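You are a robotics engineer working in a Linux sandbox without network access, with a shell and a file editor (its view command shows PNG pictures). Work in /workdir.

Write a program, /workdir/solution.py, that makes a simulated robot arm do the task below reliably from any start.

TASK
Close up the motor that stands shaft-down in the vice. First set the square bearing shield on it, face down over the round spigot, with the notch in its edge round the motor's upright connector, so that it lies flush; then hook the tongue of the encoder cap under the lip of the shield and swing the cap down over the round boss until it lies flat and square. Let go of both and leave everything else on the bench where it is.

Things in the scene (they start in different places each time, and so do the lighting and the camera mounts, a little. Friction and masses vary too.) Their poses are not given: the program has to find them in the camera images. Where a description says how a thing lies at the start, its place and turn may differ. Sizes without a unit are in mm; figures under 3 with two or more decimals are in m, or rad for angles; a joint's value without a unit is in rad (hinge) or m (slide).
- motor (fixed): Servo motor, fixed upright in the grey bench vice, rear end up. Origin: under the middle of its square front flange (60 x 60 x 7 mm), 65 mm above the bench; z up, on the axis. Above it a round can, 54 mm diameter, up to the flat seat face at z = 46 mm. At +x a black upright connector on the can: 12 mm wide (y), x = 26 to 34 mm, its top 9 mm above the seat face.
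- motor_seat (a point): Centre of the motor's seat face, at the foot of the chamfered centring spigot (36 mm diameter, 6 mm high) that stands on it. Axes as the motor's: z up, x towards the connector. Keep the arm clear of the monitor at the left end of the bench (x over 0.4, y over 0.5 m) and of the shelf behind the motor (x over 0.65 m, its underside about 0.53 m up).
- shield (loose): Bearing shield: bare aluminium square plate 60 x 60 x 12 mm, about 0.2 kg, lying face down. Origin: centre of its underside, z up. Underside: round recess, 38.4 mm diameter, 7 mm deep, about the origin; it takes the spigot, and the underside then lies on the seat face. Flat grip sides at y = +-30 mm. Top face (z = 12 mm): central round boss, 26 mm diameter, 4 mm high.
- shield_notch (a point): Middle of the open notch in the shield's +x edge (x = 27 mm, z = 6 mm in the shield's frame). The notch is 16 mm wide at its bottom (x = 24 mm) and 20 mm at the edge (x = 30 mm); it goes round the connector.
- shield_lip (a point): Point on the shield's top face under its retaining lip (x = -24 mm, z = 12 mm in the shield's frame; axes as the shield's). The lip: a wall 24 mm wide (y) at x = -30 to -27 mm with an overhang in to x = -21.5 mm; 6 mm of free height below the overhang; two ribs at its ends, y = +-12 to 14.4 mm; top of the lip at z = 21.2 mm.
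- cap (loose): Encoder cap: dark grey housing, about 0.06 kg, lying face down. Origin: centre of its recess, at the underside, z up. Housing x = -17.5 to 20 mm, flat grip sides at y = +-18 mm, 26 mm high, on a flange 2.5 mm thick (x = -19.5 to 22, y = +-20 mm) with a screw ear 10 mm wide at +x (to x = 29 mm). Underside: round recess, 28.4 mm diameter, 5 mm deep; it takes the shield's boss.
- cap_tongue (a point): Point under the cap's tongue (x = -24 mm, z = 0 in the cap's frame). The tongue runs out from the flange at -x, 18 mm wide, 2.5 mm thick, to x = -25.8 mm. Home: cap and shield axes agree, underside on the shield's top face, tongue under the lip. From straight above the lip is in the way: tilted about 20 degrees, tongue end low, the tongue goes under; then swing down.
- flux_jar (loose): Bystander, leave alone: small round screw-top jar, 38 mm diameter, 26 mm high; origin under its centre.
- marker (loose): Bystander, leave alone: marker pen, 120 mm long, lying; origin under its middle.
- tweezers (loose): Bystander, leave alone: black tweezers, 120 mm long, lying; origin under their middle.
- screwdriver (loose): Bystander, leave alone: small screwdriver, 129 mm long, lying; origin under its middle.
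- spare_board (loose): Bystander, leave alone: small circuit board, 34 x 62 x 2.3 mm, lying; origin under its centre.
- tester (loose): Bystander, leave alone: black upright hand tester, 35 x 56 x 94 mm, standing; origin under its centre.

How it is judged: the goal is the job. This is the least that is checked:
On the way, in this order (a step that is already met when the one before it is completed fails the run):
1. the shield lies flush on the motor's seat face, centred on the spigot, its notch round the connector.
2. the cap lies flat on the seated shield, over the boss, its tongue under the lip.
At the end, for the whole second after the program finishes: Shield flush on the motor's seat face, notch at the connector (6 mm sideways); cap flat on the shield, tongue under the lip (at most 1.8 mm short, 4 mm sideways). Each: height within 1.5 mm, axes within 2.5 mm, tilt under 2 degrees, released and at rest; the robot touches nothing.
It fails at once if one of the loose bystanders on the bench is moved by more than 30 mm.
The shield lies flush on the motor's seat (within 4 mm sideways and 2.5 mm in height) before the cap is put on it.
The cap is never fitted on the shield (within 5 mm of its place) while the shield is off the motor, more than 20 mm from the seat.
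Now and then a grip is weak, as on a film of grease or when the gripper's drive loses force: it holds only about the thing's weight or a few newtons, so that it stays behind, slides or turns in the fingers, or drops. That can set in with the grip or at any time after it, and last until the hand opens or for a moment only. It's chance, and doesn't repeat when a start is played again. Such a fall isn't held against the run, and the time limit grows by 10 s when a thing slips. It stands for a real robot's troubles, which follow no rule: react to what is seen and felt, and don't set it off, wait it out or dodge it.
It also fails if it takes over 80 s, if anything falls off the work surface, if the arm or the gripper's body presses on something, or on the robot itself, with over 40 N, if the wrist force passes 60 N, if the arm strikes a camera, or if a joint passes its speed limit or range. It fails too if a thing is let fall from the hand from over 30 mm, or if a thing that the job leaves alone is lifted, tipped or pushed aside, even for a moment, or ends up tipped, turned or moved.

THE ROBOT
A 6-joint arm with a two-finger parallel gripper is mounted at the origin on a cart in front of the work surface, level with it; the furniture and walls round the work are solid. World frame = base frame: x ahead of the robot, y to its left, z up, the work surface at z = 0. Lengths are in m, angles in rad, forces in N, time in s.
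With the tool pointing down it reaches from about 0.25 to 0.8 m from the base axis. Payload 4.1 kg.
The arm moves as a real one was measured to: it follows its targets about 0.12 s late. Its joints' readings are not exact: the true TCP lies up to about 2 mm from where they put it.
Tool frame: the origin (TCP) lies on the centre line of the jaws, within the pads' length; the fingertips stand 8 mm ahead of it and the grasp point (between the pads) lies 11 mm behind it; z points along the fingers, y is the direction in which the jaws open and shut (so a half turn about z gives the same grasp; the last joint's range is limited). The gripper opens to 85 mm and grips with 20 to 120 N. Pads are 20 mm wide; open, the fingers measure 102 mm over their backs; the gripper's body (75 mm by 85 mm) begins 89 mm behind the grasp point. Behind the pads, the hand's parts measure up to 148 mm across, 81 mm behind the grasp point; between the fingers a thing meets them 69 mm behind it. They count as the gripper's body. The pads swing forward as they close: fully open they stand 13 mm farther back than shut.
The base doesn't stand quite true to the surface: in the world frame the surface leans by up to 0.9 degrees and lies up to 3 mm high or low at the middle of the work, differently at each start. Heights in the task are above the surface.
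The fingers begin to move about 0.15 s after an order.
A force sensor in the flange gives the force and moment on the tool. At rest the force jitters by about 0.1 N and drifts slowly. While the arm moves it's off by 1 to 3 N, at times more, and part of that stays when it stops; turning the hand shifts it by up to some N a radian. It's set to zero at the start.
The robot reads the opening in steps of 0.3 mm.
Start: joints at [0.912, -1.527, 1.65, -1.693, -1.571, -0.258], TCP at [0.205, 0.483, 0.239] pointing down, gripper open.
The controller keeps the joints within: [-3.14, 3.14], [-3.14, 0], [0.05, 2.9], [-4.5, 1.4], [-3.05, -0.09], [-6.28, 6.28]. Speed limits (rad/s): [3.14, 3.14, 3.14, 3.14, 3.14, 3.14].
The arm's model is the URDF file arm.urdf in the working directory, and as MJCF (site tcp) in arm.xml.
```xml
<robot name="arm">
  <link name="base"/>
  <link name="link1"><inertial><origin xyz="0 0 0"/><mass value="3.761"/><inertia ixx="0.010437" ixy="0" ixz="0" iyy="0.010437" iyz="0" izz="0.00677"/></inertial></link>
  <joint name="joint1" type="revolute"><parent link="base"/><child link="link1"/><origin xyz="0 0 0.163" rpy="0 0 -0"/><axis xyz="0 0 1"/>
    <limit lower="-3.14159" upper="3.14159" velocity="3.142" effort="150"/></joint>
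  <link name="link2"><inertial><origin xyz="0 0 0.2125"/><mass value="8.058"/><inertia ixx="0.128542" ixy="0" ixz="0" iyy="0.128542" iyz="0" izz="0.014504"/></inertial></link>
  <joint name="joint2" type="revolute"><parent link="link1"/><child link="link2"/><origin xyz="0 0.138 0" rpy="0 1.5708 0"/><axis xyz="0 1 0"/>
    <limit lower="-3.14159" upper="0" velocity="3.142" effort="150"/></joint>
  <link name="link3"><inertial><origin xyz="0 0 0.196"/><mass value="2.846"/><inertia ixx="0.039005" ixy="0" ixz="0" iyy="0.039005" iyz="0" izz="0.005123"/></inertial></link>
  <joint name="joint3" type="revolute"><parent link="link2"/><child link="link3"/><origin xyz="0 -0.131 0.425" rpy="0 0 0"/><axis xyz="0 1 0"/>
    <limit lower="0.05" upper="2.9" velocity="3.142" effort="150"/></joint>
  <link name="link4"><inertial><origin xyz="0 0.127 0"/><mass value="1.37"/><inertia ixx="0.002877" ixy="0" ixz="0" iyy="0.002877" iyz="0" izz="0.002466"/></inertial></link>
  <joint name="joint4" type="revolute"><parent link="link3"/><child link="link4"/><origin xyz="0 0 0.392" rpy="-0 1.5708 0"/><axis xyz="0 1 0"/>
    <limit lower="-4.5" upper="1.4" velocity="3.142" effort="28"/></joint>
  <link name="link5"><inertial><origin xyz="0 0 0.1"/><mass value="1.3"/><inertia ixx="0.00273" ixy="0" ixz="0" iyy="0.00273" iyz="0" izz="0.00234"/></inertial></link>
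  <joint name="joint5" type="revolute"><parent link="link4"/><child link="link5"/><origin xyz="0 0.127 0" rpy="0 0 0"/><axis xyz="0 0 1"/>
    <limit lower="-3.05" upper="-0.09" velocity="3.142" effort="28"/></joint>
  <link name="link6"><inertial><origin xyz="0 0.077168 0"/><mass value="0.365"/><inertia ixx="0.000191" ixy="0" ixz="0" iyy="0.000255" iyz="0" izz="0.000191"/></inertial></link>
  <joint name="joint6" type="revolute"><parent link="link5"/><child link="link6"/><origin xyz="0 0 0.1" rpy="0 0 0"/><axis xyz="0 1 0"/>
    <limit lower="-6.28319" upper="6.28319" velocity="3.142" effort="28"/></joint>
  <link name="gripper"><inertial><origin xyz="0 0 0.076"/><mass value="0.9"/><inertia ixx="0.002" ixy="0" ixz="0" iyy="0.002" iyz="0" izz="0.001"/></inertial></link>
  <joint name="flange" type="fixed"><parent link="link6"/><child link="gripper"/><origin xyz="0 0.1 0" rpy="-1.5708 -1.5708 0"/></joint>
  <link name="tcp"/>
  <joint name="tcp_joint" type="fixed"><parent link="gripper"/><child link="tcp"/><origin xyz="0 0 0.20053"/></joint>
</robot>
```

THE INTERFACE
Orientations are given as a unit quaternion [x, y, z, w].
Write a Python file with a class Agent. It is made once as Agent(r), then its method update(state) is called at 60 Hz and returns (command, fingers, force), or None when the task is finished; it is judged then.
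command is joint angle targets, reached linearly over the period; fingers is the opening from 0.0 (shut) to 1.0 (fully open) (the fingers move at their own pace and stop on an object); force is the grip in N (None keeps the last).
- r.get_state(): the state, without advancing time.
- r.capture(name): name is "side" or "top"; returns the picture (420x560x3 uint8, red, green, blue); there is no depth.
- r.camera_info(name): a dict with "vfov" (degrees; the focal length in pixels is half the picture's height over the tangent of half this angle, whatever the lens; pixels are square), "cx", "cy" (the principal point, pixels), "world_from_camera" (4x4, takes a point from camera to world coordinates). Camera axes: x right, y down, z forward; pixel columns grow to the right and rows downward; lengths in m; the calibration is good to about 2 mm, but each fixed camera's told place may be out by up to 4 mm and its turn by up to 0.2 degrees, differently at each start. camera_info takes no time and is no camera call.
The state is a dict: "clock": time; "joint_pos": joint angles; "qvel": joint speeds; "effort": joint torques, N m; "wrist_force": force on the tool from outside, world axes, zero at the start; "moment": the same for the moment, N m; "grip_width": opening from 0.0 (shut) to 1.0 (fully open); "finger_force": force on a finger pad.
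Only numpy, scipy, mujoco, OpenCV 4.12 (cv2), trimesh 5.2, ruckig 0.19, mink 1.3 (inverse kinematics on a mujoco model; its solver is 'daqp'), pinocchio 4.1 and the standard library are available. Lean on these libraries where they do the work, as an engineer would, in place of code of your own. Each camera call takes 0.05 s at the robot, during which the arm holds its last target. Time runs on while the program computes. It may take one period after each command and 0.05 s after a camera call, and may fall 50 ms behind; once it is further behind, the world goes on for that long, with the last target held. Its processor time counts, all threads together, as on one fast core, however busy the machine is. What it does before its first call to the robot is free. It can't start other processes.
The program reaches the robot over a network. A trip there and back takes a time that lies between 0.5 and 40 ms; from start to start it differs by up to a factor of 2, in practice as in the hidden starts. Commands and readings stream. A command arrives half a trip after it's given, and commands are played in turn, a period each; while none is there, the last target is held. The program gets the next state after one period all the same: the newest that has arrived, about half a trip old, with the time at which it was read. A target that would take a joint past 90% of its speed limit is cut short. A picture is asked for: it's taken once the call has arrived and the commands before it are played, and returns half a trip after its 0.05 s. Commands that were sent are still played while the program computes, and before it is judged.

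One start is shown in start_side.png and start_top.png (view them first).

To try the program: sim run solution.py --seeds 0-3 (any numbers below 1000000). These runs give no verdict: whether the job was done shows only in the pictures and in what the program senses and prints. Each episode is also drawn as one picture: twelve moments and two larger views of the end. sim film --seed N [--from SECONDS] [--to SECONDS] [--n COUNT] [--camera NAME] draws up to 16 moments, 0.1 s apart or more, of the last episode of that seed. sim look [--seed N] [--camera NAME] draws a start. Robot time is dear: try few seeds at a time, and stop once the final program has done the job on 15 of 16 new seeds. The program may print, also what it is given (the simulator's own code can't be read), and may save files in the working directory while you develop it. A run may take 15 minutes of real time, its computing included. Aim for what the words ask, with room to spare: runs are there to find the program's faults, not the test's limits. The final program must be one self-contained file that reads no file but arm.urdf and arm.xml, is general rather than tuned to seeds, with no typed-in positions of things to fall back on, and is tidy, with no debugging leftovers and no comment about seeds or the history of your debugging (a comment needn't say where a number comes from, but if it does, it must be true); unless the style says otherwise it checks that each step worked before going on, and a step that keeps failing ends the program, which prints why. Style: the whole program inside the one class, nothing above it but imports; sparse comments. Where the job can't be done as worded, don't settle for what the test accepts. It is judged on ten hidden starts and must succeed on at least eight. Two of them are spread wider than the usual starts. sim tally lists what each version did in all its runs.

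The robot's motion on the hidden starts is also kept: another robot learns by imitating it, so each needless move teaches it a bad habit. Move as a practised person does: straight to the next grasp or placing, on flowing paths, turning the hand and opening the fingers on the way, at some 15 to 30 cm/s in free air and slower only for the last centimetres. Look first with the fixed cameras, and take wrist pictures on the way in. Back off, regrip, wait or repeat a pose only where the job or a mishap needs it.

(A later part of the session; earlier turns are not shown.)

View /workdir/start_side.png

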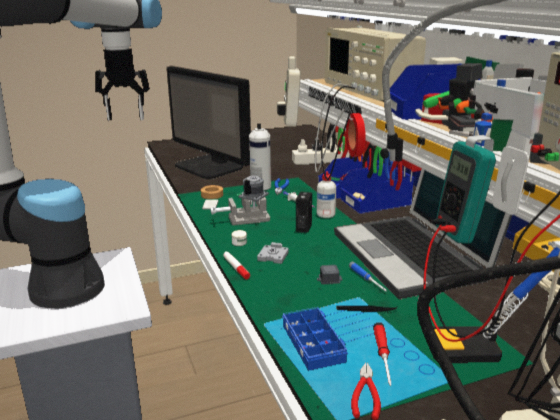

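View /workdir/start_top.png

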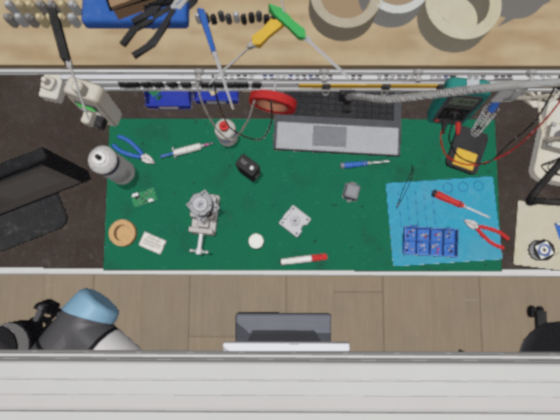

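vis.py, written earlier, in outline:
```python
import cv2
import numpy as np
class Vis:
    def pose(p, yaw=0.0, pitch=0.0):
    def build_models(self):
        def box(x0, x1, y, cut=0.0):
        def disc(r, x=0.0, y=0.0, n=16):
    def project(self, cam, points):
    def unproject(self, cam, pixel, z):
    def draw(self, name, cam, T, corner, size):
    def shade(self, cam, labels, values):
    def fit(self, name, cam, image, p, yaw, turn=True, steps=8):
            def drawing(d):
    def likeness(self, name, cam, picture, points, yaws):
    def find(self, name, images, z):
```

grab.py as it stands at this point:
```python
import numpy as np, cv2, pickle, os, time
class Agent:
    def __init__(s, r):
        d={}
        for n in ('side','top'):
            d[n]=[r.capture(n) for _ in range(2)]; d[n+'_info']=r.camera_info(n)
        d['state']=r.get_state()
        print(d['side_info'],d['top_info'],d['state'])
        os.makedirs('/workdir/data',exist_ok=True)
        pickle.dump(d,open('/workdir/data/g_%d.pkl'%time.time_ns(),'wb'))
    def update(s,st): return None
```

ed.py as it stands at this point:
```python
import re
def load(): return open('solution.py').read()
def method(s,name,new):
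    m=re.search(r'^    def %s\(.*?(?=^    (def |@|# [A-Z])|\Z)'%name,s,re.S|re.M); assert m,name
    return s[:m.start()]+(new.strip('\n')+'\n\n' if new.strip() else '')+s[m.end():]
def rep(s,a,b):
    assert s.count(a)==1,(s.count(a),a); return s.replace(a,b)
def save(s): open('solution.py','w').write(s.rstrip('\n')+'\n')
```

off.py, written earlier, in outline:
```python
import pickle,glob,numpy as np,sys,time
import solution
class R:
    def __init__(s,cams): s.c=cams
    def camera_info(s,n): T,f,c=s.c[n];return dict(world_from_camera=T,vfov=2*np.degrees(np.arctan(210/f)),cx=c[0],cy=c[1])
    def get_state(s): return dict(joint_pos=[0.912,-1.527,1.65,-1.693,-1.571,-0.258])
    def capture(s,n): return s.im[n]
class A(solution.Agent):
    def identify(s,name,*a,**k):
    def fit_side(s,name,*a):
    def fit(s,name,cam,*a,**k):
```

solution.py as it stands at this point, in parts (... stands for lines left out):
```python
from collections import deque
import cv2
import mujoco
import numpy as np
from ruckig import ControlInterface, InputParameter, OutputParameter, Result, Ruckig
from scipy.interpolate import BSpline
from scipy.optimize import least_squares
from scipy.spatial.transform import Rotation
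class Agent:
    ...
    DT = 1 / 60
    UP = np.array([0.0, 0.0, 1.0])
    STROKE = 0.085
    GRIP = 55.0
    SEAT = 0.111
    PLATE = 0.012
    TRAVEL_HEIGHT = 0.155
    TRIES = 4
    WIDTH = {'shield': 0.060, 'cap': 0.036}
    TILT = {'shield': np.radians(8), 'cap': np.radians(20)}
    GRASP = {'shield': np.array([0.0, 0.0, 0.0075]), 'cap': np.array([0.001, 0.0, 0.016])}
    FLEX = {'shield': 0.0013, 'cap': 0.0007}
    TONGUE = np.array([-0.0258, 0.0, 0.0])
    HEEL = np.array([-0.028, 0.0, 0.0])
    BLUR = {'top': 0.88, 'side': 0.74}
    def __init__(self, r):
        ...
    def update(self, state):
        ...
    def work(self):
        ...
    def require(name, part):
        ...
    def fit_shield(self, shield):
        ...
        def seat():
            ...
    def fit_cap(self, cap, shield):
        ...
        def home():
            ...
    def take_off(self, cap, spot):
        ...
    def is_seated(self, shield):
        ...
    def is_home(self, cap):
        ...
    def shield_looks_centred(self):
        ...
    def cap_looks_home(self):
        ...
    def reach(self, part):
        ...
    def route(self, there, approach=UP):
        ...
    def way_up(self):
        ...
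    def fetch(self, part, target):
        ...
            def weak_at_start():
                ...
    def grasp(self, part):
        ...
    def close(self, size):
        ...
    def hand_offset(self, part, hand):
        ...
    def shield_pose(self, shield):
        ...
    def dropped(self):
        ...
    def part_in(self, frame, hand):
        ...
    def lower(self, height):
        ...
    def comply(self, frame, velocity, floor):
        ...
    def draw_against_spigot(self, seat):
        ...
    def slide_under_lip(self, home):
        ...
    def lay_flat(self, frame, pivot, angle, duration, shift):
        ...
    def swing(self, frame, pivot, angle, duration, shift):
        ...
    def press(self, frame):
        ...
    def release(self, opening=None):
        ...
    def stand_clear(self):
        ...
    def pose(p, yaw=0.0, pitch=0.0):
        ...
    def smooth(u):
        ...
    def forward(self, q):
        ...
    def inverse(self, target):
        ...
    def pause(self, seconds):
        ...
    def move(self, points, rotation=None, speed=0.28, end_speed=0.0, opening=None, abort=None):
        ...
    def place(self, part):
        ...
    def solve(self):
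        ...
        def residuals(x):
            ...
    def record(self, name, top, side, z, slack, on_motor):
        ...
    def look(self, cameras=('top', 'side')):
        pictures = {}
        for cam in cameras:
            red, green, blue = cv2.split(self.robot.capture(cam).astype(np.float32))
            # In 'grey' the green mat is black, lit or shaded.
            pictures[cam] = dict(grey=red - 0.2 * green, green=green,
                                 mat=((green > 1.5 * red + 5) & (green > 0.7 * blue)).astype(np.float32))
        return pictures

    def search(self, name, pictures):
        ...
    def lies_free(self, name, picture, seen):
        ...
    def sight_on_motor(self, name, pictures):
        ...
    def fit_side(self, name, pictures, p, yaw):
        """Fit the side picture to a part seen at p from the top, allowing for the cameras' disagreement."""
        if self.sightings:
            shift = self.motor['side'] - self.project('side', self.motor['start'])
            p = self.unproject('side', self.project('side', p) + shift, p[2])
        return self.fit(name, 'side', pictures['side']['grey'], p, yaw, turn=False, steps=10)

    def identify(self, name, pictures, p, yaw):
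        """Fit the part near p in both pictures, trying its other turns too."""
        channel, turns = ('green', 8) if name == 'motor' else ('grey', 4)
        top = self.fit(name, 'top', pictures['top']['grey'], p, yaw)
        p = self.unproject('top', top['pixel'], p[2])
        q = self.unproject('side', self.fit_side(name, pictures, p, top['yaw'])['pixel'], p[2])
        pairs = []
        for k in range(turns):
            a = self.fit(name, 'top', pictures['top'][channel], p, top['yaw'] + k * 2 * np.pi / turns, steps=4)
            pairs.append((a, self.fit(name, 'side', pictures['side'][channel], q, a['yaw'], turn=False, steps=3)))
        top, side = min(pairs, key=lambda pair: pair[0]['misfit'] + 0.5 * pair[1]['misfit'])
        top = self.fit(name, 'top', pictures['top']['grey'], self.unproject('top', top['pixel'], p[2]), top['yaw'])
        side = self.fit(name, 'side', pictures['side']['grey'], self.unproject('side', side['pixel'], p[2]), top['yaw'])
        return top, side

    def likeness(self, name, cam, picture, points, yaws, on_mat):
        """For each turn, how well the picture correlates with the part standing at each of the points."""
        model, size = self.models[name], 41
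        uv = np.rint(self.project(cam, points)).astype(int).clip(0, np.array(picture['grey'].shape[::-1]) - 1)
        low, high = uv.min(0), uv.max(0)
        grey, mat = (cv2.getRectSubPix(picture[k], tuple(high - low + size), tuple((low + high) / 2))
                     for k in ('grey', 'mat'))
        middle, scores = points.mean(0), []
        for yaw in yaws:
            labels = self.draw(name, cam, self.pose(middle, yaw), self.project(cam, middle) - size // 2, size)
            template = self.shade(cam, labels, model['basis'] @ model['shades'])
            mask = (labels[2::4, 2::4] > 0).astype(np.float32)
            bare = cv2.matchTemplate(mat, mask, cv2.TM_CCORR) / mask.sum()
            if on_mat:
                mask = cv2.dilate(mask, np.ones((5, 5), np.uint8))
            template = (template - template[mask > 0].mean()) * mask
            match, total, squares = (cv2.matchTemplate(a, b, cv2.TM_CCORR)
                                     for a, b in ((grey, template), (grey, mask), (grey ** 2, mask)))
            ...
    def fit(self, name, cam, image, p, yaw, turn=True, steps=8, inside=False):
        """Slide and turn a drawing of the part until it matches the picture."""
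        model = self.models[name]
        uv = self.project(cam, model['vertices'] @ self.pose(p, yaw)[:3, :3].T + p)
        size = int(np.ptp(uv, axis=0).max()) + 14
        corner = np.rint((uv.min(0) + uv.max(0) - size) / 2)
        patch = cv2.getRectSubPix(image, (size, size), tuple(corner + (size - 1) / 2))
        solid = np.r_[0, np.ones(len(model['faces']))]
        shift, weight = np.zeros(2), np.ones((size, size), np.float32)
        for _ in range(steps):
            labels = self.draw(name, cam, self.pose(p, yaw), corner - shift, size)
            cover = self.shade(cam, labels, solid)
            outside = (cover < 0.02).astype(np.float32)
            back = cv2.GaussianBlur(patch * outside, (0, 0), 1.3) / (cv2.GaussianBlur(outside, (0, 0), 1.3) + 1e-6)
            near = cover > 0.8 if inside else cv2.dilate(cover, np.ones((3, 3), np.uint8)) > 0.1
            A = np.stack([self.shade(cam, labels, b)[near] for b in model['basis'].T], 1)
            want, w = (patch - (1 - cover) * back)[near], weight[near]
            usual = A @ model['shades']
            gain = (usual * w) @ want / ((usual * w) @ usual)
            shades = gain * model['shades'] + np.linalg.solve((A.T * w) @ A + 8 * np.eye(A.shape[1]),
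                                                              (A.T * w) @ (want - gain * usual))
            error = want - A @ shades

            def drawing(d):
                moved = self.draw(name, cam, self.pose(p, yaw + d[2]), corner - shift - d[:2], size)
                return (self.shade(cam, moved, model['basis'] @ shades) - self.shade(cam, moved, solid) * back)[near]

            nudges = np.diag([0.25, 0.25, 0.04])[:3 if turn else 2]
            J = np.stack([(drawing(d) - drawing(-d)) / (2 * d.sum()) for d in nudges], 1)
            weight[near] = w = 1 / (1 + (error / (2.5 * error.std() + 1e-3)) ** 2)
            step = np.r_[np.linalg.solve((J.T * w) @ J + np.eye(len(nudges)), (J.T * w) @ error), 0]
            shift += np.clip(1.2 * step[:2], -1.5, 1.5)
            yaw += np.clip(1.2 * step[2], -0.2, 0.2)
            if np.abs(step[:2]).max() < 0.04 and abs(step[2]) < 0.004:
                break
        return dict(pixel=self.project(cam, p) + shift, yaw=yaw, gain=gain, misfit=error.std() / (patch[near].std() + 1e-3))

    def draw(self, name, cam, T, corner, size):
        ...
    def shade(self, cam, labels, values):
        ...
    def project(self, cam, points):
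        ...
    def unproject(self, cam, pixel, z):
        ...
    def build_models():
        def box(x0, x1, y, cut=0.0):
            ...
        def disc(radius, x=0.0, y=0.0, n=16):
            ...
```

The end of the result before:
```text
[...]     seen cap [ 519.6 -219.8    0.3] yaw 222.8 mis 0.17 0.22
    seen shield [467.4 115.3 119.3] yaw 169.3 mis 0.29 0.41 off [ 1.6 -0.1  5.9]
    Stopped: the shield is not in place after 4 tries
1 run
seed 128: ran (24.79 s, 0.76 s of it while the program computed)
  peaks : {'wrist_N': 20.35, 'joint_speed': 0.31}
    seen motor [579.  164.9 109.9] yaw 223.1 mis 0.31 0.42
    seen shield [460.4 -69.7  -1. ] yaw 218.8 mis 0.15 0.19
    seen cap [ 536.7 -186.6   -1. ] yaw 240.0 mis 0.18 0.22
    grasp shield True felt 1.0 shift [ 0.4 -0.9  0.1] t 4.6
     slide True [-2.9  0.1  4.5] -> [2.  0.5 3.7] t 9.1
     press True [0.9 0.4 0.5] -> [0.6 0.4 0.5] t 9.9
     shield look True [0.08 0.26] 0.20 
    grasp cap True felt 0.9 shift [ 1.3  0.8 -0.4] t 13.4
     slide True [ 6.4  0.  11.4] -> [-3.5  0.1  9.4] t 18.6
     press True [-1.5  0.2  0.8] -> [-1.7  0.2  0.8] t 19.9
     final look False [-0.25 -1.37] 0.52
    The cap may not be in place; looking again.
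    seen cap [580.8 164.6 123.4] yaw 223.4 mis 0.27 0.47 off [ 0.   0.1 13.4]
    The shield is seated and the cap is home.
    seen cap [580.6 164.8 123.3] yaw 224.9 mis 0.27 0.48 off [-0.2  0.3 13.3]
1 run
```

```bash
cd /workdir; ls -t data/r_* | head -4; cat > v6.py <<'E'
import pickle,glob,numpy as np,cv2,sys
from vis import Vis
V=Vis();rows=[];N=8
for f in sorted(glob.glob('data/r_*.pkl'))[-int(sys.argv[1]):]:
  d=pickle.load(open(f,'rb'));V.cameras=d['cams'];ims=[]
  def crop(n,im,p):
        c=V.project(n,p).astype(int);h=24
        ims.append(cv2.resize((255*(im[c[1]-h:c[1]+h,c[0]-h:c[0]+h]/255)**.7).astype('u1'),(240,240),interpolation=cv2.INTER_CUBIC))
  for n,k,im in d['pics'][:6]: crop(n,im,d['sightings'][0]['start'])
  for n,k,im in d['pics'][:2]: crop(n,im,d['sightings'][1]['start'] if len(d['sightings'])>1 else np.array([.475,-.155,0]))
  rows+=ims+[np.zeros((240,240,3),'u1')]*(-len(ims)%N)
cv2.imwrite('f.png',np.vstack([np.hstack(rows[i:i+N]) for i in range(0,len(rows),N)])[...,::-1])
E
python v6.py 4
```

View /workdir/f.png

```text
data/r_1799218881_578_166.pkl
data/r_1799218832_470_120.pkl
data/r_1799218810_528_142.pkl
data/r_1799218807_579_116.pkl
```

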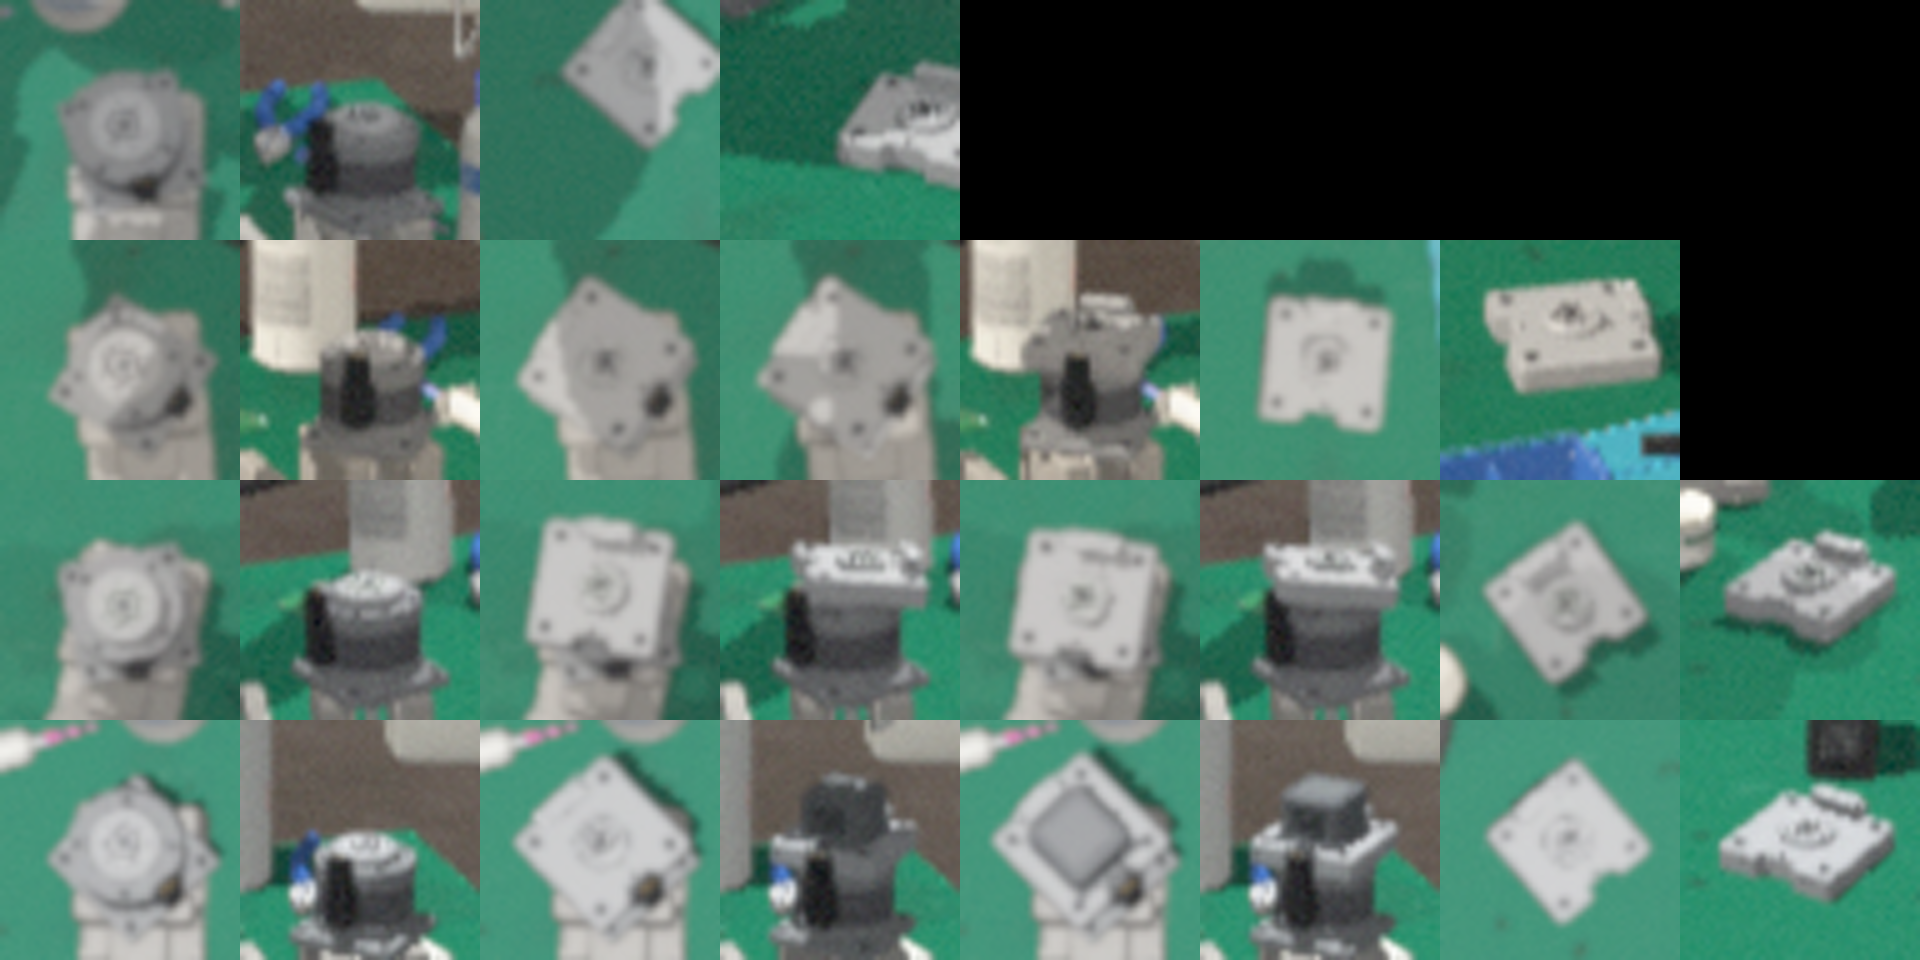

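```bash
cd /workdir; sim run grab.py --seeds 200-239 | grep -c ": ran"; python - <<'E'
from ed import *
s=load()
s=rep(s,"""            usual = A @ model['shades']
""","""            usual = A @ model['shades']
            if n:  # shadows: the light may vary slowly across the part
                drawn = self.shade(cam, labels, model['basis'] @ shades)
                trust = drawn * (cover > 0.9)
                ratio = [cv2.GaussianBlur(a * trust, (0, 0), 2.5) + 30 for a in (patch, drawn)]
                light = np.clip(ratio[0] / ratio[1], 0.6, 1.6)[near]
                A, usual = A * light[:, None], usual * light
""")
s=rep(s,"        for _ in range(steps):\n            labels","        light = 1.0\n        for n in range(steps):\n            labels")
s=rep(s,"return (self.shade(cam, moved, model['basis'] @ shades) - self.shade(cam, moved, solid) * back)[near]","return (self.shade(cam, moved, model['basis'] @ shades)[near] * light\n                        - (self.shade(cam, moved, solid) * back)[near])")
s=rep(s,"if np.abs(step[:2]).max() < 0.04","if n and np.abs(step[:2]).max() < 0.04")
save(s)
E
cat > ev.py <<'E'
from off import *
import cv2
def sets():
    seen=set()
    for f in sorted(glob.glob('data/[gr]_*.pkl')):
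        d=pickle.load(open(f,'rb'))
        if 'pics' in d: cams=d['cams'];im={'top':d['pics'][0][2],'side':d['pics'][1][2]}
        else:
            cams={n:(d[n+'_info']['world_from_camera'],210/np.tan(np.radians(d[n+'_info']['vfov']/2)),np.array([d[n+'_info']['cx'],d[n+'_info']['cy']])) for n in('top','side')};im={n:d[n][0] for n in cams}
        k=round(cams['top'][0][0,3],6)
        if k in seen: continue
        seen.add(k);r=R(cams);r.im=im;yield f,r
class B(solution.Agent):
    def record(s,name,top,side,*a):
        p=super().record(name,top,side,*a);p['m']=(top,side);return p
if __name__=='__main__':
  ims=[];out=[]
  for i,(f,r) in enumerate(sets()):
    a=B(r);pic=a.look();t=time.time();a.motor=a.search('motor',pic);P=[a.motor]+[a.search(n,pic) for n in('shield','cap')];t=time.time()-t
    o='%2d '%i
    for p in P:
        if p is None:o+=' NONE |';continue
        tp,sd=p['m'];e=np.r_[a.place(p)-p['start']]
        o+='%4.0f %4.0f y%5.1f d%5.1f m%.2f/%.2f g%.2f z%4.1f|'%(*(p['start'][:2]*1e3),np.degrees(p['yaw'])%360,np.degrees(np.angle(np.exp(1j*(sd['yaw']-tp['yaw'])))),tp['misfit'],sd['misfit'],tp['gain']/a.motor['gain'],e[2]*1e3)
    print(o,'%.2f'%t);out.append((a.motor['start'],a.motor['yaw'],a.motor['side']))
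    m=a.motor;c=a.project('top',m['start']).astype(int);h=19;S=5
    im=cv2.resize((255*(r.im['top'][c[1]-h:c[1]+h,c[0]-h:c[0]+h]/255)**.8).astype('u1'),None,fx=S,fy=S,interpolation=cv2.INTER_CUBIC)
    T=a.pose(m['start'],m['yaw'])
    for q in([30,30,-39],[30,-30,-39],[-30,30,-39],[-30,-30,-39],[30,0,9],[0,0,6]):
        u=(a.project('top',T[:3,:3]@q/1e3+T[:3,3])-c+h+.5)*S;cv2.circle(im,tuple(u.astype(int)),2,(255,0,0),-1)
    cv2.putText(im,str(i),(2,14),0,.5,(255,255,0));ims.append(im)
  ims+=[ims[0]*0]*(-len(ims)%10)
  cv2.imwrite('f.png',np.vstack([np.hstack(ims[i:i+10]) for i in range(0,len(ims),10)])[...,::-1]);pickle.dump(out,open('mot.pkl','wb'))
E
python ev.py
```

View /workdir/f.png

```text
40
 0  524  277 y214.9 d  2.0 m0.28/0.31 g1.00 z 1.5| 466  -36 y237.7 d  0.7 m0.14/0.16 g1.02 z-0.4| 482 -171 y235.4 d  2.1 m0.09/0.16 g0.98 z-1.1| 0.47
 1  552  285 y223.4 d  1.8 m0.30/0.36 g1.00 z-1.1| 469  -76 y181.7 d -1.3 m0.12/0.18 g1.10 z-0.6| 560 -197 y172.3 d -1.9 m0.15/0.15 g1.05 z-1.0| 0.47
 2  434  236 y201.8 d  7.0 m0.32/0.39 g1.00 z-1.6| 529 -161 y203.0 d -0.0 m0.11/0.17 g0.98 z-0.3| 473  -20 y193.8 d  0.7 m0.08/0.16 g1.13 z-0.7| 0.50
 3  498  218 y180.7 d -1.1 m0.32/0.32 g1.00 z 2.0| 530 -152 y195.8 d  0.0 m0.12/0.17 g0.97 z-1.2| 565  -24 y242.1 d  0.8 m0.14/0.19 g0.91 z 0.1| 0.50
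 4  568  211 y185.0 d -3.4 m0.30/0.33 g1.00 z 2.4| 492  -10 y193.6 d -0.5 m0.12/0.18 g1.07 z-0.2| 567 -169 y189.9 d  0.3 m0.11/0.13 g1.08 z-1.8| 0.45
 5  534  198 y183.3 d -2.2 m0.33/0.42 g1.00 z 0.0| 524  -22 y185.6 d -0.5 m0.12/0.17 g1.05 z 0.2| 541 -133 y229.2 d  0.8 m0.09/0.15 g1.06 z 0.3| 0.48
 6  476  193 y200.3 d -1.1 m0.31/0.28 g1.00 z 0.9| 527  -50 y164.5 d -0.7 m0.12/0.15 g1.05 z 0.9| 504 -227 y149.9 d -0.2 m0.10/0.15 g1.04 z 1.3| 0.45
 7  522  293 y215.4 d  0.8 m0.28/0.33 g1.00 z 2.6| 464  -81 y184.1 d -0.5 m0.14/0.18 g1.07 z-1.0| 516 -175 y240.5 d -0.1 m0.10/0.16 g1.05 z-1.5| 0.62
 8  553  295 y217.2 d -0.4 m0.30/0.29 g1.00 z-1.6| 529  -13 y168.6 d -0.9 m0.15/0.17 g1.06 z-0.5| 440 -191 y176.3 d -0.4 m0.09/0.16 g1.11 z 0.5| 0.47
 9  493  260 y238.4 d  2.4 m0.29/0.31 g1.00 z-0.4| 516 -150 y168.1 d -0.8 m0.12/0.18 g1.07 z-0.1| 518  -70 y172.7 d -1.6 m0.15/0.48 g1.12 z-0.3| 0.47
10  459  153 y180.1 d  0.7 m0.35/0.28 g1.00 z-0.9| 482 -164 y219.3 d  0.9 m0.16/0.21 g1.05 z 0.9| 566  -55 y214.9 d  2.3 m0.12/0.18 g0.96 z 0.9| 0.47
11  553  173 y213.2 d  0.2 m0.31/0.36 g1.00 z 1.2| 561 -140 y203.6 d -0.9 m0.10/0.19 g1.11 z-0.5| 491  -28 y168.5 d -0.1 m0.11/0.17 g1.15 z 0.8| 0.61
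12  454  162 y231.7 d  1.0 m0.37/0.30 g1.00 z 1.2| 473 -112 y191.8 d -0.5 m0.12/0.18 g1.12 z 0.6| 549 -229 y168.8 d -1.7 m0.15/0.20 g1.11 z 0.2| 0.52
13  516  177 y 17.3 d  4.0 m0.36/0.42 g1.00 z 0.7| 496 -138 y175.8 d  0.4 m0.10/0.17 g1.10 z 1.4| 461  -52 y177.3 d -0.2 m0.10/0.15 g1.10 z 1.2| 0.48
14  554  220 y347.4 d -5.6 m0.29/0.32 g1.00 z-0.5| 494  -24 y213.6 d  0.0 m0.12/0.16 g1.23 z 0.0| 581 -150 y194.2 d  0.3 m0.14/0.16 g1.14 z 1.0| 0.46
15  573  211 y217.4 d  1.8 m0.32/0.41 g1.00 z 1.7| 538  -79 y166.3 d -1.0 m0.12/0.20 g1.08 z-0.5| 510 -179 y157.2 d  0.1 m0.10/0.17 g1.09 z-1.4| 0.48
16  540  237 y130.0 d -2.8 m0.30/0.39 g1.00 z-0.0| 551  -27 y222.8 d  0.5 m0.10/0.19 g1.10 z 0.3| 528 -174 y229.6 d  0.5 m0.16/0.16 g1.02 z 0.6| 0.63
17  487  138 y183.8 d -0.9 m0.34/0.32 g1.00 z 0.1| 483  -23 y204.5 d -0.2 m0.12/0.19 g0.78 z 0.2| 506 -229 y189.1 d  1.0 m0.13/0.22 g0.99 z 0.2| 0.48
18  534  217 y350.1 d 15.4 m0.30/0.39 g1.00 z 3.0| 500 -161 y165.1 d -0.5 m0.10/0.16 g1.10 z-1.2| 484  -35 y208.0 d  0.4 m0.15/0.16 g1.03 z 0.1| 0.48
19  527  269 y203.5 d -0.8 m0.29/0.33 g1.00 z-0.9| 518  -97 y190.1 d -1.1 m0.15/0.21 g1.13 z 1.0| 454 -177 y165.5 d -1.0 m0.16/0.19 g1.03 z 1.9| 0.47
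20  523  159 y203.7 d  3.1 m0.29/0.35 g1.00 z 0.5| 480   -3 y155.5 d -0.0 m0.12/0.16 g1.09 z 1.5| 518 -174 y229.8 d  1.3 m0.12/0.16 g1.08 z 2.4| 0.46
21  553  194 y231.4 d -1.2 m0.28/0.27 g1.00 z 1.4| 447  -70 y164.9 d -0.3 m0.14/0.16 g1.02 z 0.4| 522 -161 y214.9 d  1.6 m0.10/0.16 g1.00 z-0.2| 0.45
22  564  196 y214.4 d  1.9 m0.30/0.34 g1.00 z-0.1| 546 -110 y229.2 d -0.4 m0.12/0.24 g1.08 z 2.3| 501 -192 y218.8 d  0.2 m0.10/0.28 g1.12 z 3.1| 0.61
23  499  254 y218.8 d -1.2 m0.29/0.33 g1.00 z 1.0| 570  -68 y190.6 d -0.9 m0.12/0.20 g1.08 z-0.2| 523 -207 y226.9 d  0.7 m0.12/0.21 g1.00 z-0.7| 0.88
24  499  193 y226.0 d  0.8 m0.29/0.33 g1.00 z-1.3| 463  -76 y188.4 d -0.1 m0.10/0.18 g1.13 z-0.3| 533 -177 y198.8 d  1.7 m0.13/0.16 g1.10 z 0.8| 0.45
25  464  232 y190.3 d -2.0 m0.31/0.34 g1.00 z-0.3| 518  -53 y169.7 d -0.6 m0.12/0.18 g1.10 z-0.3| 485 -168 y195.9 d  0.4 m0.13/0.15 g1.16 z-0.3| 0.47
26  487  211 y207.2 d  2.5 m0.29/0.45 g1.00 z-4.4| 466 -201 y223.8 d  0.6 m0.10/0.17 g1.04 z 2.2| 503  -26 y177.1 d  0.0 m0.13/0.13 g1.12 z 1.6| 0.49
27  543  177 y226.9 d  0.4 m0.28/0.32 g1.00 z 0.2| 458  -25 y180.3 d -0.8 m0.18/0.20 g1.12 z 1.5| 529 -117 y239.6 d  2.0 m0.14/0.17 g1.21 z 1.5| 0.48
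28  496  263 y212.3 d  4.2 m0.33/0.36 g1.00 z-2.9| 458  -75 y197.7 d -0.4 m0.13/0.19 g1.10 z-0.6| 502 -223 y174.9 d -0.9 m0.14/0.17 g1.03 z 0.8| 0.46
29  516  224 y225.7 d  0.1 m0.28/0.39 g1.00 z-1.3| 509   47 y242.5 d -0.1 m0.14/0.19 g1.07 z-0.8| 522 -199 y226.6 d  1.0 m0.09/0.15 g0.97 z 0.4| 0.43
30  534  261 y200.7 d  3.0 m0.26/0.30 g1.00 z-1.3| 471  -42 y184.6 d -1.3 m0.18/0.18 g1.10 z 1.3| 504 -142 y173.4 d -0.4 m0.13/0.16 g0.99 z 2.2| 0.45
31  468  237 y216.7 d  1.9 m0.29/0.31 g1.00 z 0.0| 469  -41 y190.4 d  0.2 m0.11/0.18 g0.98 z-1.3| 558 -194 y170.2 d -0.2 m0.12/0.15 g0.98 z-2.1| 0.46
32  584  149 y245.3 d  0.2 m0.31/0.41 g1.00 z-0.4| 461  -99 y209.7 d -0.1 m0.12/0.20 g1.03 z-2.9| 552 -145 y232.9 d  0.2 m0.16/0.16 g0.97 z-2.8| 0.48
33  485  205 y205.4 d  3.8 m0.32/0.33 g1.00 z-2.5| 509 -140 y183.3 d -0.5 m0.11/0.20 g1.01 z-0.2| 474  -22 y167.0 d -0.6 m0.08/0.30 g1.04 z-0.8| 0.47
34  448  213 y226.1 d  2.1 m0.29/0.36 g1.00 z-1.3| 514  -26 y181.5 d -1.1 m0.10/0.15 g1.02 z-0.5| 509 -147 y224.3 d -0.2 m0.09/0.15 g1.00 z 0.2| 0.44
35  530  194 y212.4 d  4.5 m0.30/0.36 g1.00 z-0.9| 460 -130 y231.6 d  0.9 m0.13/0.20 g1.11 z-0.9| 556  -61 y235.2 d  3.5 m0.13/0.20 g1.02 z-0.1| 0.46
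36  529  212 y215.4 d  4.5 m0.28/0.36 g1.00 z 0.9| 452 -156 y190.9 d -1.0 m0.10/0.18 g1.10 z 0.1| 507  -15 y209.2 d -0.6 m0.15/0.14 g1.13 z 0.5| 0.45
37  476  192 y211.9 d  1.3 m0.31/0.33 g1.00 z-2.5| 559  -49 y185.9 d -0.5 m0.10/0.18 g1.03 z-0.4| 456 -217 y212.0 d  0.4 m0.09/0.17 g1.06 z 2.0| 0.44
38  526  236 y204.3 d -1.8 m0.29/0.32 g1.00 z 0.4| 552  -53 y206.8 d -0.4 m0.12/0.15 g1.04 z 0.5| 510 -197 y221.0 d  1.0 m0.14/0.15 g1.03 z 1.0| 0.45
39  546  223 y222.9 d  2.3 m0.27/0.33 g1.00 z-0.3| 493 -167 y199.5 d -0.3 m0.12/0.21 g1.07 z-0.9| 543   11 y210.3 d  0.6 m0.17/0.16 g1.13 z-0.4| 0.48
40  477  201 y226.1 d  4.0 m0.28/0.32 g1.00 z 0.1| 500    4 y207.6 d  0.4 m0.11/0.17 g1.06 z-0.8| 484 -194 y195.5 d -0.0 m0.14/0.17 g0.98 z-1.6| 0.47
41  484  197 y198.5 d  2.1 m0.30/0.34 g1.00 z-0.4| 476 -117 y211.8 d -0.1 m0.11/0.18 g1.03 z-1.0| 539  -60 y226.1 d  2.3 m0.14/0.34 g0.96 z-0.7| 0.53
42  416  213 y245.2 d  0.2 m0.29/0.35 g1.00 z-0.8| 557 -188 y228.4 d  0.7 m0.10/0.18 g1.08 z-1.4| 584   -4 y188.3 d -1.5 m0.10/0.16 g1.09 z-0.2| 0.44
43  524  287 y197.3 d -2.6 m0.28/0.35 g1.00 z-2.7| 479 -184 y187.8 d -0.7 m0.12/0.16 g1.06 z 1.9| 485  -98 y160.7 d -0.6 m0.07/0.18 g1.13 z 1.2| 0.47
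44  567  207 y188.0 d  1.7 m0.32/0.33 g1.00 z-1.1| 510 -204 y213.1 d  0.2 m0.13/0.19 g1.12 z 1.9| 481  -17 y224.3 d  3.1 m0.17/0.17 g1.02 z 0.9| 0.69
45  570  157 y352.3 d 16.1 m0.36/0.36 g1.00 z 0.3| 460   26 y179.0 d -0.3 m0.14/0.17 g1.05 z-0.5| 564 -130 y170.9 d  0.0 m0.14/0.18 g0.95 z-1.1| 0.48
46  501  198 y204.7 d -0.8 m0.26/0.34 g1.00 z 0.8| 463 -143 y216.6 d  0.1 m0.12/0.19 g1.06 z-3.5| 544    1 y194.2 d -0.3 m0.14/0.20 g0.91 z-1.3| 0.46
47  533  156 y192.6 d -2.6 m0.33/0.35 g1.00 z 1.0| 535 -143 y242.4 d  0.0 m0.12/0.18 g1.01 z-1.0| 574  -69 y187.0 d -4.3 m0.09/0.36 g0.97 z-0.2| 0.55
48  507  225 y223.7 d  2.6 m0.29/0.27 g1.00 z 1.4| 493  -69 y182.1 d  0.1 m0.13/0.17 g1.07 z 0.3| 518 -175 y171.5 d -0.2 m0.12/0.14 g1.12 z-0.0| 0.44
49  470  255 y209.7 d  4.1 m0.29/0.33 g1.00 z 1.7| 523  -99 y225.2 d  0.1 m0.10/0.15 g1.03 z-1.2| 465 -201 y188.5 d -1.4 m0.09/0.17 g0.99 z-1.7| 0.45
50  513  183 y211.6 d  2.4 m0.31/0.38 g1.00 z-1.1| 528 -183 y164.1 d -0.4 m0.11/0.17 g1.00 z-0.7| 518  -20 y192.8 d  0.3 m0.13/0.18 g0.99 z-0.6| 0.46
51  454  139 y190.6 d  0.7 m0.34/0.39 g1.00 z-1.6| 545 -176 y168.3 d  0.2 m0.11/0.17 g1.04 z 2.6| 559   -1 y230.9 d  2.0 m0.13/0.15 g1.08 z 0.8| 0.46
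52  537  203 y183.2 d -1.7 m0.25/0.36 g1.00 z 0.7| 522 -180 y171.7 d -1.1 m0.12/0.16 g1.06 z-0.6| 566  -25 y203.5 d -1.5 m0.10/0.14 g1.11 z-0.1| 0.47
53  543  285 y184.2 d -1.2 m0.28/0.40 g1.00 z-1.5| 446 -183 y165.9 d  0.7 m0.11/0.15 g1.09 z 0.7| 505 -107 y197.0 d  2.4 m0.13/0.19 g1.18 z 0.8| 0.45
54  579  115 y354.6 d 20.3 m0.35/0.36 g1.00 z 0.2| 503 -175 y229.0 d  1.3 m0.15/0.23 g1.23 z-1.1| 472  -19 y211.3 d  2.2 m0.13/0.20 g1.32 z-0.4| 0.63
55  528  142 y235.8 d -2.9 m0.31/0.39 g1.00 z 0.2| 484 -204 y171.9 d  0.5 m0.16/0.17 g1.22 z 2.1| 449  -19 y184.5 d  1.2 m0.13/0.22 g1.15 z 1.4| 0.54
56  469  123 y190.9 d -1.4 m0.36/0.25 g1.00 z 1.6| 480  -27 y216.4 d  0.1 m0.19/0.21 g0.97 z 0.3| 524 -214 y222.7 d  0.4 m0.12/0.14 g1.00 z-1.3| 0.47
57  579  166 y223.1 d -0.7 m0.28/0.36 g1.00 z-1.3| 461  -68 y218.8 d -0.3 m0.13/0.18 g1.08 z-1.0| 537 -185 y240.5 d  0.9 m0.13/0.21 g1.01 z-1.0| 0.59
```

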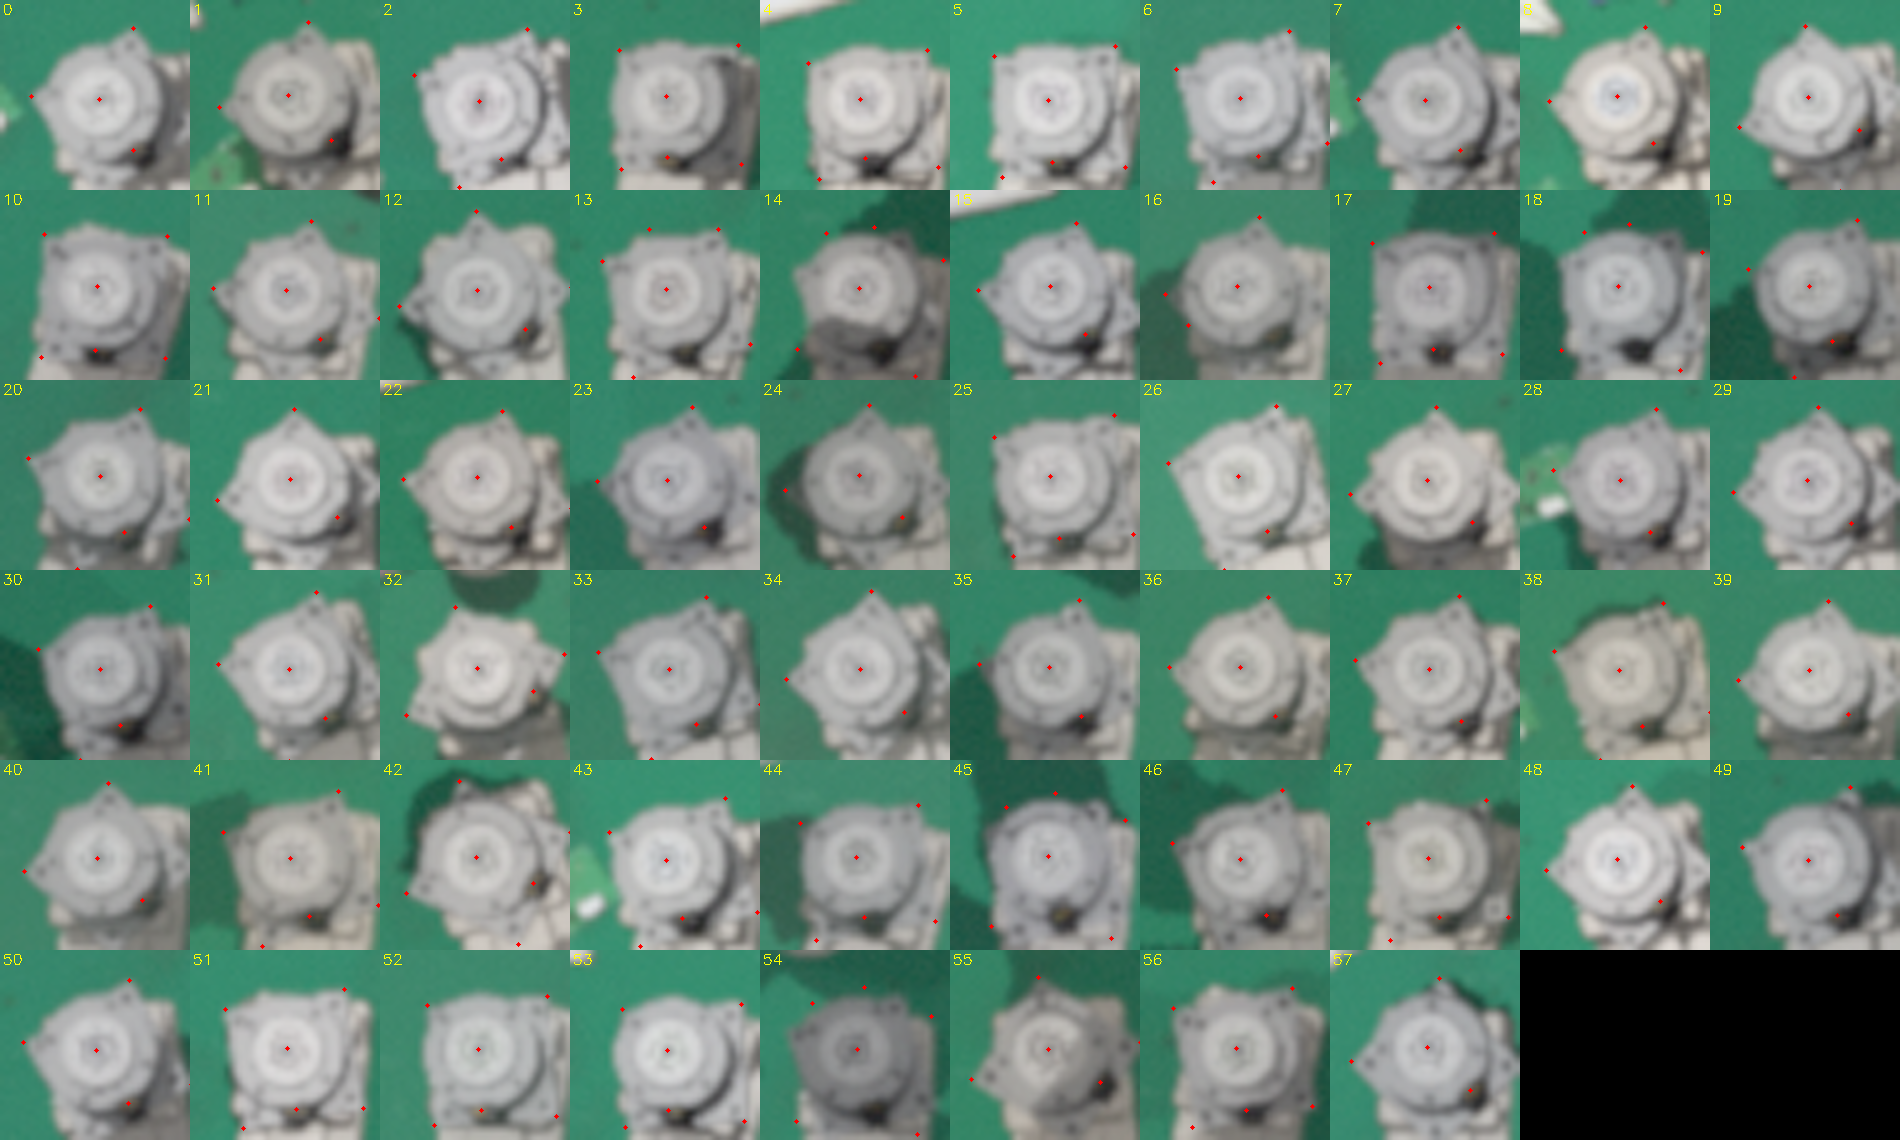

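```bash
cd /workdir; python - <<'E'
from ed import *
s=load()
s=method(s,'identify','''
    def identify(self, name, pictures, p, yaw):
        """Fit the part near p in both pictures, settling which way round it lies."""
        top = self.fit(name, 'top', pictures['top']['grey'], p, yaw)
        p = self.unproject('top', top['pixel'], p[2])
        q = self.unproject('side', self.fit_side(name, pictures, p, top['yaw'])['pixel'], p[2])
        if name == 'motor':
            yaws = [self.connector_yaw(pictures, {'top': p, 'side': q})]
        else:
            yaws = top['yaw'] + np.arange(4) * np.pi / 2
        tops = [self.fit(name, 'top', pictures['top']['grey'], p, yaw) for yaw in yaws]
        pairs = [(top, self.fit(name, 'side', pictures['side']['grey'], q, top['yaw'])) for top in tops]
        return min(pairs, key=lambda pair: pair[0]['misfit'] + 0.5 * pair[1]['misfit'])

    def connector_yaw(self, pictures, places):
        """The motor's turn at which the connector's outline is darkest against its surroundings."""
        yaws, size = np.radians(np.arange(0, 360, 4)), 47
        connector, evidence = self.models['motor']['basis'][:, [3, 5]].sum(1), np.zeros(len(yaws))
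        for cam, p in places.items():
            centre = np.rint(self.project(cam, p))
            patch = cv2.getRectSubPix(pictures[cam]['lightness'], (size, size), tuple(centre))
            for i, yaw in enumerate(yaws):
                inner = self.shade(cam, self.draw('motor', cam, self.pose(p, yaw), centre - size // 2, size), connector)
                outer = cv2.GaussianBlur(inner, (0, 0), 1.5)
                evidence[i] += ((outer - inner) * patch).sum() / (np.linalg.norm(outer - inner) + 0.3)
        self.ev = evidence
        return yaws[evidence.argmax()]
''')
s=rep(s,"            # In 'grey' the green mat is black, lit or shaded.\n","            # Lit or shaded, the green mat is black in 'grey' and bright in 'lightness'.\n")
s=rep(s,"green=green,","lightness=np.log(10 + np.maximum(green, 3 * green - 2 * red)),")
save(s)
s=open('ev.py').read()
s=s.replace("class B(solution.Agent):","class B(solution.Agent):\n    def identify(s,*a):\n        r=super().identify(*a);r[0]['ev']=getattr(s,'ev',None);return r")
s=s.replace("    print(o,","    e=a.motor['m'][0]['ev'];k=e.argmax();far=np.cos(np.radians(4*(np.arange(90)-k)))<.87\n    o=o[:48]+' conn %d (%.1f) ev %.2f / %.2f'%(4*k,4*k-np.degrees(a.motor['m'][0]['yaw'])%360,e[k],e[far].max())+(' NONE' if None in P else '')\n    print(o,")
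open('ev.py','w').write(s)
E
python ev.py
```

```text
 0  524  277 y215.0 d  0.9 m0.28/0.30 g1.00 z 1. conn 216 (1.2) ev 6.27 / 2.77 0.45
 1  552  285 y223.4 d  2.4 m0.29/0.35 g1.00 z-1. conn 224 (1.2) ev 7.01 / 1.33 0.45
 2  434  236 y201.8 d  6.3 m0.31/0.39 g1.00 z-1. conn 208 (7.0) ev 5.55 / 1.81 0.45
 3  498  218 y181.1 d -2.4 m0.32/0.33 g1.00 z 2. conn 184 (2.3) ev 7.16 / 3.80 0.45
 4  568  211 y185.4 d -2.5 m0.29/0.33 g1.00 z 2. conn 188 (2.0) ev 8.60 / 3.21 0.44
 5  534  198 y183.3 d -1.8 m0.32/0.42 g1.00 z 0. conn 192 (8.2) ev 6.81 / 2.29 0.43
 6  476  193 y200.6 d -0.4 m0.31/0.28 g1.00 z 0. conn 204 (3.3) ev 7.38 / 2.56 0.43
 7  522  293 y215.5 d  0.5 m0.28/0.33 g1.00 z 2. conn 216 (0.6) ev 5.25 / 1.69 0.54
 8  553  295 y216.8 d  0.1 m0.30/0.29 g1.00 z-1. conn 216 (-0.8) ev 6.10 / 1.46 0.41
 9  493  260 y238.3 d  2.4 m0.29/0.31 g1.00 z-0. conn 240 (2.3) ev 4.50 / 1.85 0.45
10  460  153 y179.1 d  0.7 m0.35/0.28 g1.00 z-0. conn 184 (5.1) ev 5.62 / 2.66 0.42
11  553  173 y213.7 d  1.8 m0.31/0.36 g1.00 z 1. conn 212 (-1.3) ev 4.22 / 2.33 0.52
12  454  162 y231.8 d  0.8 m0.36/0.30 g1.00 z 1. conn 228 (-3.6) ev 6.80 / 2.37 0.53
13  516  177 y195.5 d -2.4 m0.34/0.38 g1.00 z 0. conn 204 (7.9) ev 7.56 / 2.48 0.45
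14  555  221 y200.3 d -1.6 m0.25/0.27 g1.00 z-0. conn 204 (3.3) ev 7.15 / 1.67 0.43
15  573  211 y217.4 d  1.6 m0.31/0.42 g1.00 z 1. conn 216 (-1.0) ev 5.93 / 2.26 0.45
16  540  237 y219.1 d -1.8 m0.31/0.34 g1.00 z-0. conn 216 (-3.6) ev 5.21 / 0.97 0.53
17  487  138 y183.5 d -0.7 m0.33/0.32 g1.00 z 0. conn 188 (4.3) ev 8.90 / 3.05 0.44
18  535  218 y192.4 d -2.8 m0.30/0.38 g1.00 z 1. conn 200 (6.9) ev 7.33 / 1.77 0.46
19  527  269 y204.0 d  1.2 m0.29/0.33 g1.00 z-0. conn 204 (0.3) ev 5.67 / 1.43 0.45
20  523  159 y203.7 d  2.6 m0.29/0.35 g1.00 z 0. conn 204 (1.0) ev 6.05 / 2.05 0.44
21  553  194 y231.5 d -1.5 m0.27/0.27 g1.00 z 1. conn 232 (0.1) ev 5.96 / 2.63 0.43
22  565  196 y214.5 d  1.8 m0.29/0.34 g1.00 z-0. conn 216 (1.9) ev 6.04 / 2.36 0.53
23  499  254 y218.7 d -1.8 m0.29/0.33 g1.00 z 1. conn 220 (0.8) ev 5.18 / 1.95 0.69
24  499  193 y226.1 d  0.5 m0.30/0.33 g1.00 z-1. conn 224 (-2.0) ev 5.20 / 2.03 0.41
25  464  232 y190.4 d -2.4 m0.32/0.34 g1.00 z-0. conn 192 (1.1) ev 5.58 / 2.38 0.43
26  487  211 y206.6 d -1.0 m0.29/0.44 g1.00 z-4. conn 212 (5.2) ev 4.39 / 2.84 0.47
27  543  177 y226.6 d -0.1 m0.28/0.32 g1.00 z 0. conn 224 (-2.7) ev 3.53 / 1.51 0.46
28  496  262 y212.9 d  3.1 m0.33/0.36 g1.00 z-2. conn 216 (3.8) ev 5.12 / 1.30 0.42
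29  516  224 y225.8 d  0.3 m0.28/0.40 g1.00 z-1. conn 224 (-1.7) ev 7.06 / 2.03 0.42
30  534  261 y200.8 d  2.2 m0.26/0.30 g1.00 z-1. conn 204 (3.8) ev 7.12 / 1.64 0.46
31  468  237 y216.6 d  2.4 m0.30/0.30 g1.00 z-0. conn 216 (-0.0) ev 5.77 / 1.99 0.44
32  584  149 y245.4 d -0.2 m0.31/0.41 g1.00 z-0. conn 248 (2.5) ev 5.71 / 2.28 0.46
33  485  205 y206.0 d  3.7 m0.32/0.33 g1.00 z-2. conn 208 (2.7) ev 6.95 / 3.03 0.46
34  448  213 y226.1 d  2.2 m0.28/0.35 g1.00 z-1. conn 228 (2.5) ev 6.76 / 2.63 0.44
35  530  194 y212.6 d  4.6 m0.30/0.36 g1.00 z-0. conn 212 (0.1) ev 6.60 / 1.62 0.42
36  529  212 y215.7 d  3.8 m0.28/0.36 g1.00 z 0. conn 216 (1.0) ev 5.31 / 1.93 0.43
37  475  192 y212.1 d  1.5 m0.30/0.33 g1.00 z-2. conn 216 (4.2) ev 8.14 / 2.68 0.42
38  526  236 y204.5 d -0.7 m0.29/0.31 g1.00 z 0. conn 208 (3.3) ev 7.37 / 1.78 0.43
39  546  223 y222.8 d  2.8 m0.27/0.33 g1.00 z-0. conn 224 (1.9) ev 5.79 / 1.43 0.46
40  477  201 y226.4 d  3.4 m0.27/0.32 g1.00 z 0. conn 224 (-1.7) ev 4.70 / 1.53 0.45
41  484  197 y198.8 d  1.4 m0.29/0.34 g1.00 z-0. conn 200 (1.6) ev 7.76 / 2.49 0.54
42  416  213 y245.3 d  0.4 m0.29/0.35 g1.00 z-0. conn 248 (2.8) ev 4.74 / 1.74 0.47
43  524  287 y197.5 d -1.7 m0.28/0.35 g1.00 z-2. conn 200 (2.0) ev 6.79 / 2.64 0.42
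44  567  207 y189.4 d  5.0 m0.31/0.33 g1.00 z-1. conn 204 (15.3) ev 7.03 / 2.71 0.61
45  571  158 y190.4 d -0.9 m0.32/0.34 g1.00 z 0. conn 196 (5.4) ev 6.61 / 2.89 0.44
46  501  198 y204.7 d -0.9 m0.27/0.35 g1.00 z 0. conn 208 (3.1) ev 8.42 / 2.54 0.46
47  533  156 y192.3 d -2.9 m0.32/0.35 g1.00 z 1. conn 196 (3.0) ev 8.32 / 2.66 0.56
48  507  225 y223.8 d  2.2 m0.29/0.28 g1.00 z 1. conn 224 (0.8) ev 8.11 / 1.62 0.42
49  470  255 y209.4 d  2.9 m0.28/0.32 g1.00 z 1. conn 212 (3.3) ev 6.93 / 2.49 0.42
50  513  183 y211.4 d  2.0 m0.30/0.40 g1.00 z-1. conn 216 (5.1) ev 7.18 / 3.24 0.44
51  454  139 y191.6 d  2.8 m0.35/0.39 g1.00 z-1. conn 192 (1.1) ev 8.49 / 3.89 0.43
52  537  203 y183.0 d -1.2 m0.25/0.36 g1.00 z 0. conn 192 (8.7) ev 6.90 / 2.26 0.43
53  543  285 y184.0 d -1.2 m0.28/0.40 g1.00 z-1. conn 188 (3.7) ev 6.91 / 2.32 0.43
54  579  117 y199.2 d  2.3 m0.34/0.35 g1.00 z-0. conn 200 (1.4) ev 7.62 / 2.84 0.55
55  528  142 y235.7 d -3.0 m0.30/0.39 g1.00 z 0. conn 236 (-0.5) ev 6.15 / 2.19 0.51
56  469  123 y191.2 d -2.0 m0.36/0.26 g1.00 z 1. conn 196 (4.3) ev 8.27 / 3.25 0.43
57  579  166 y222.7 d -0.7 m0.29/0.36 g1.00 z-1. conn 224 (1.2) ev 7.72 / 2.92 0.51
```

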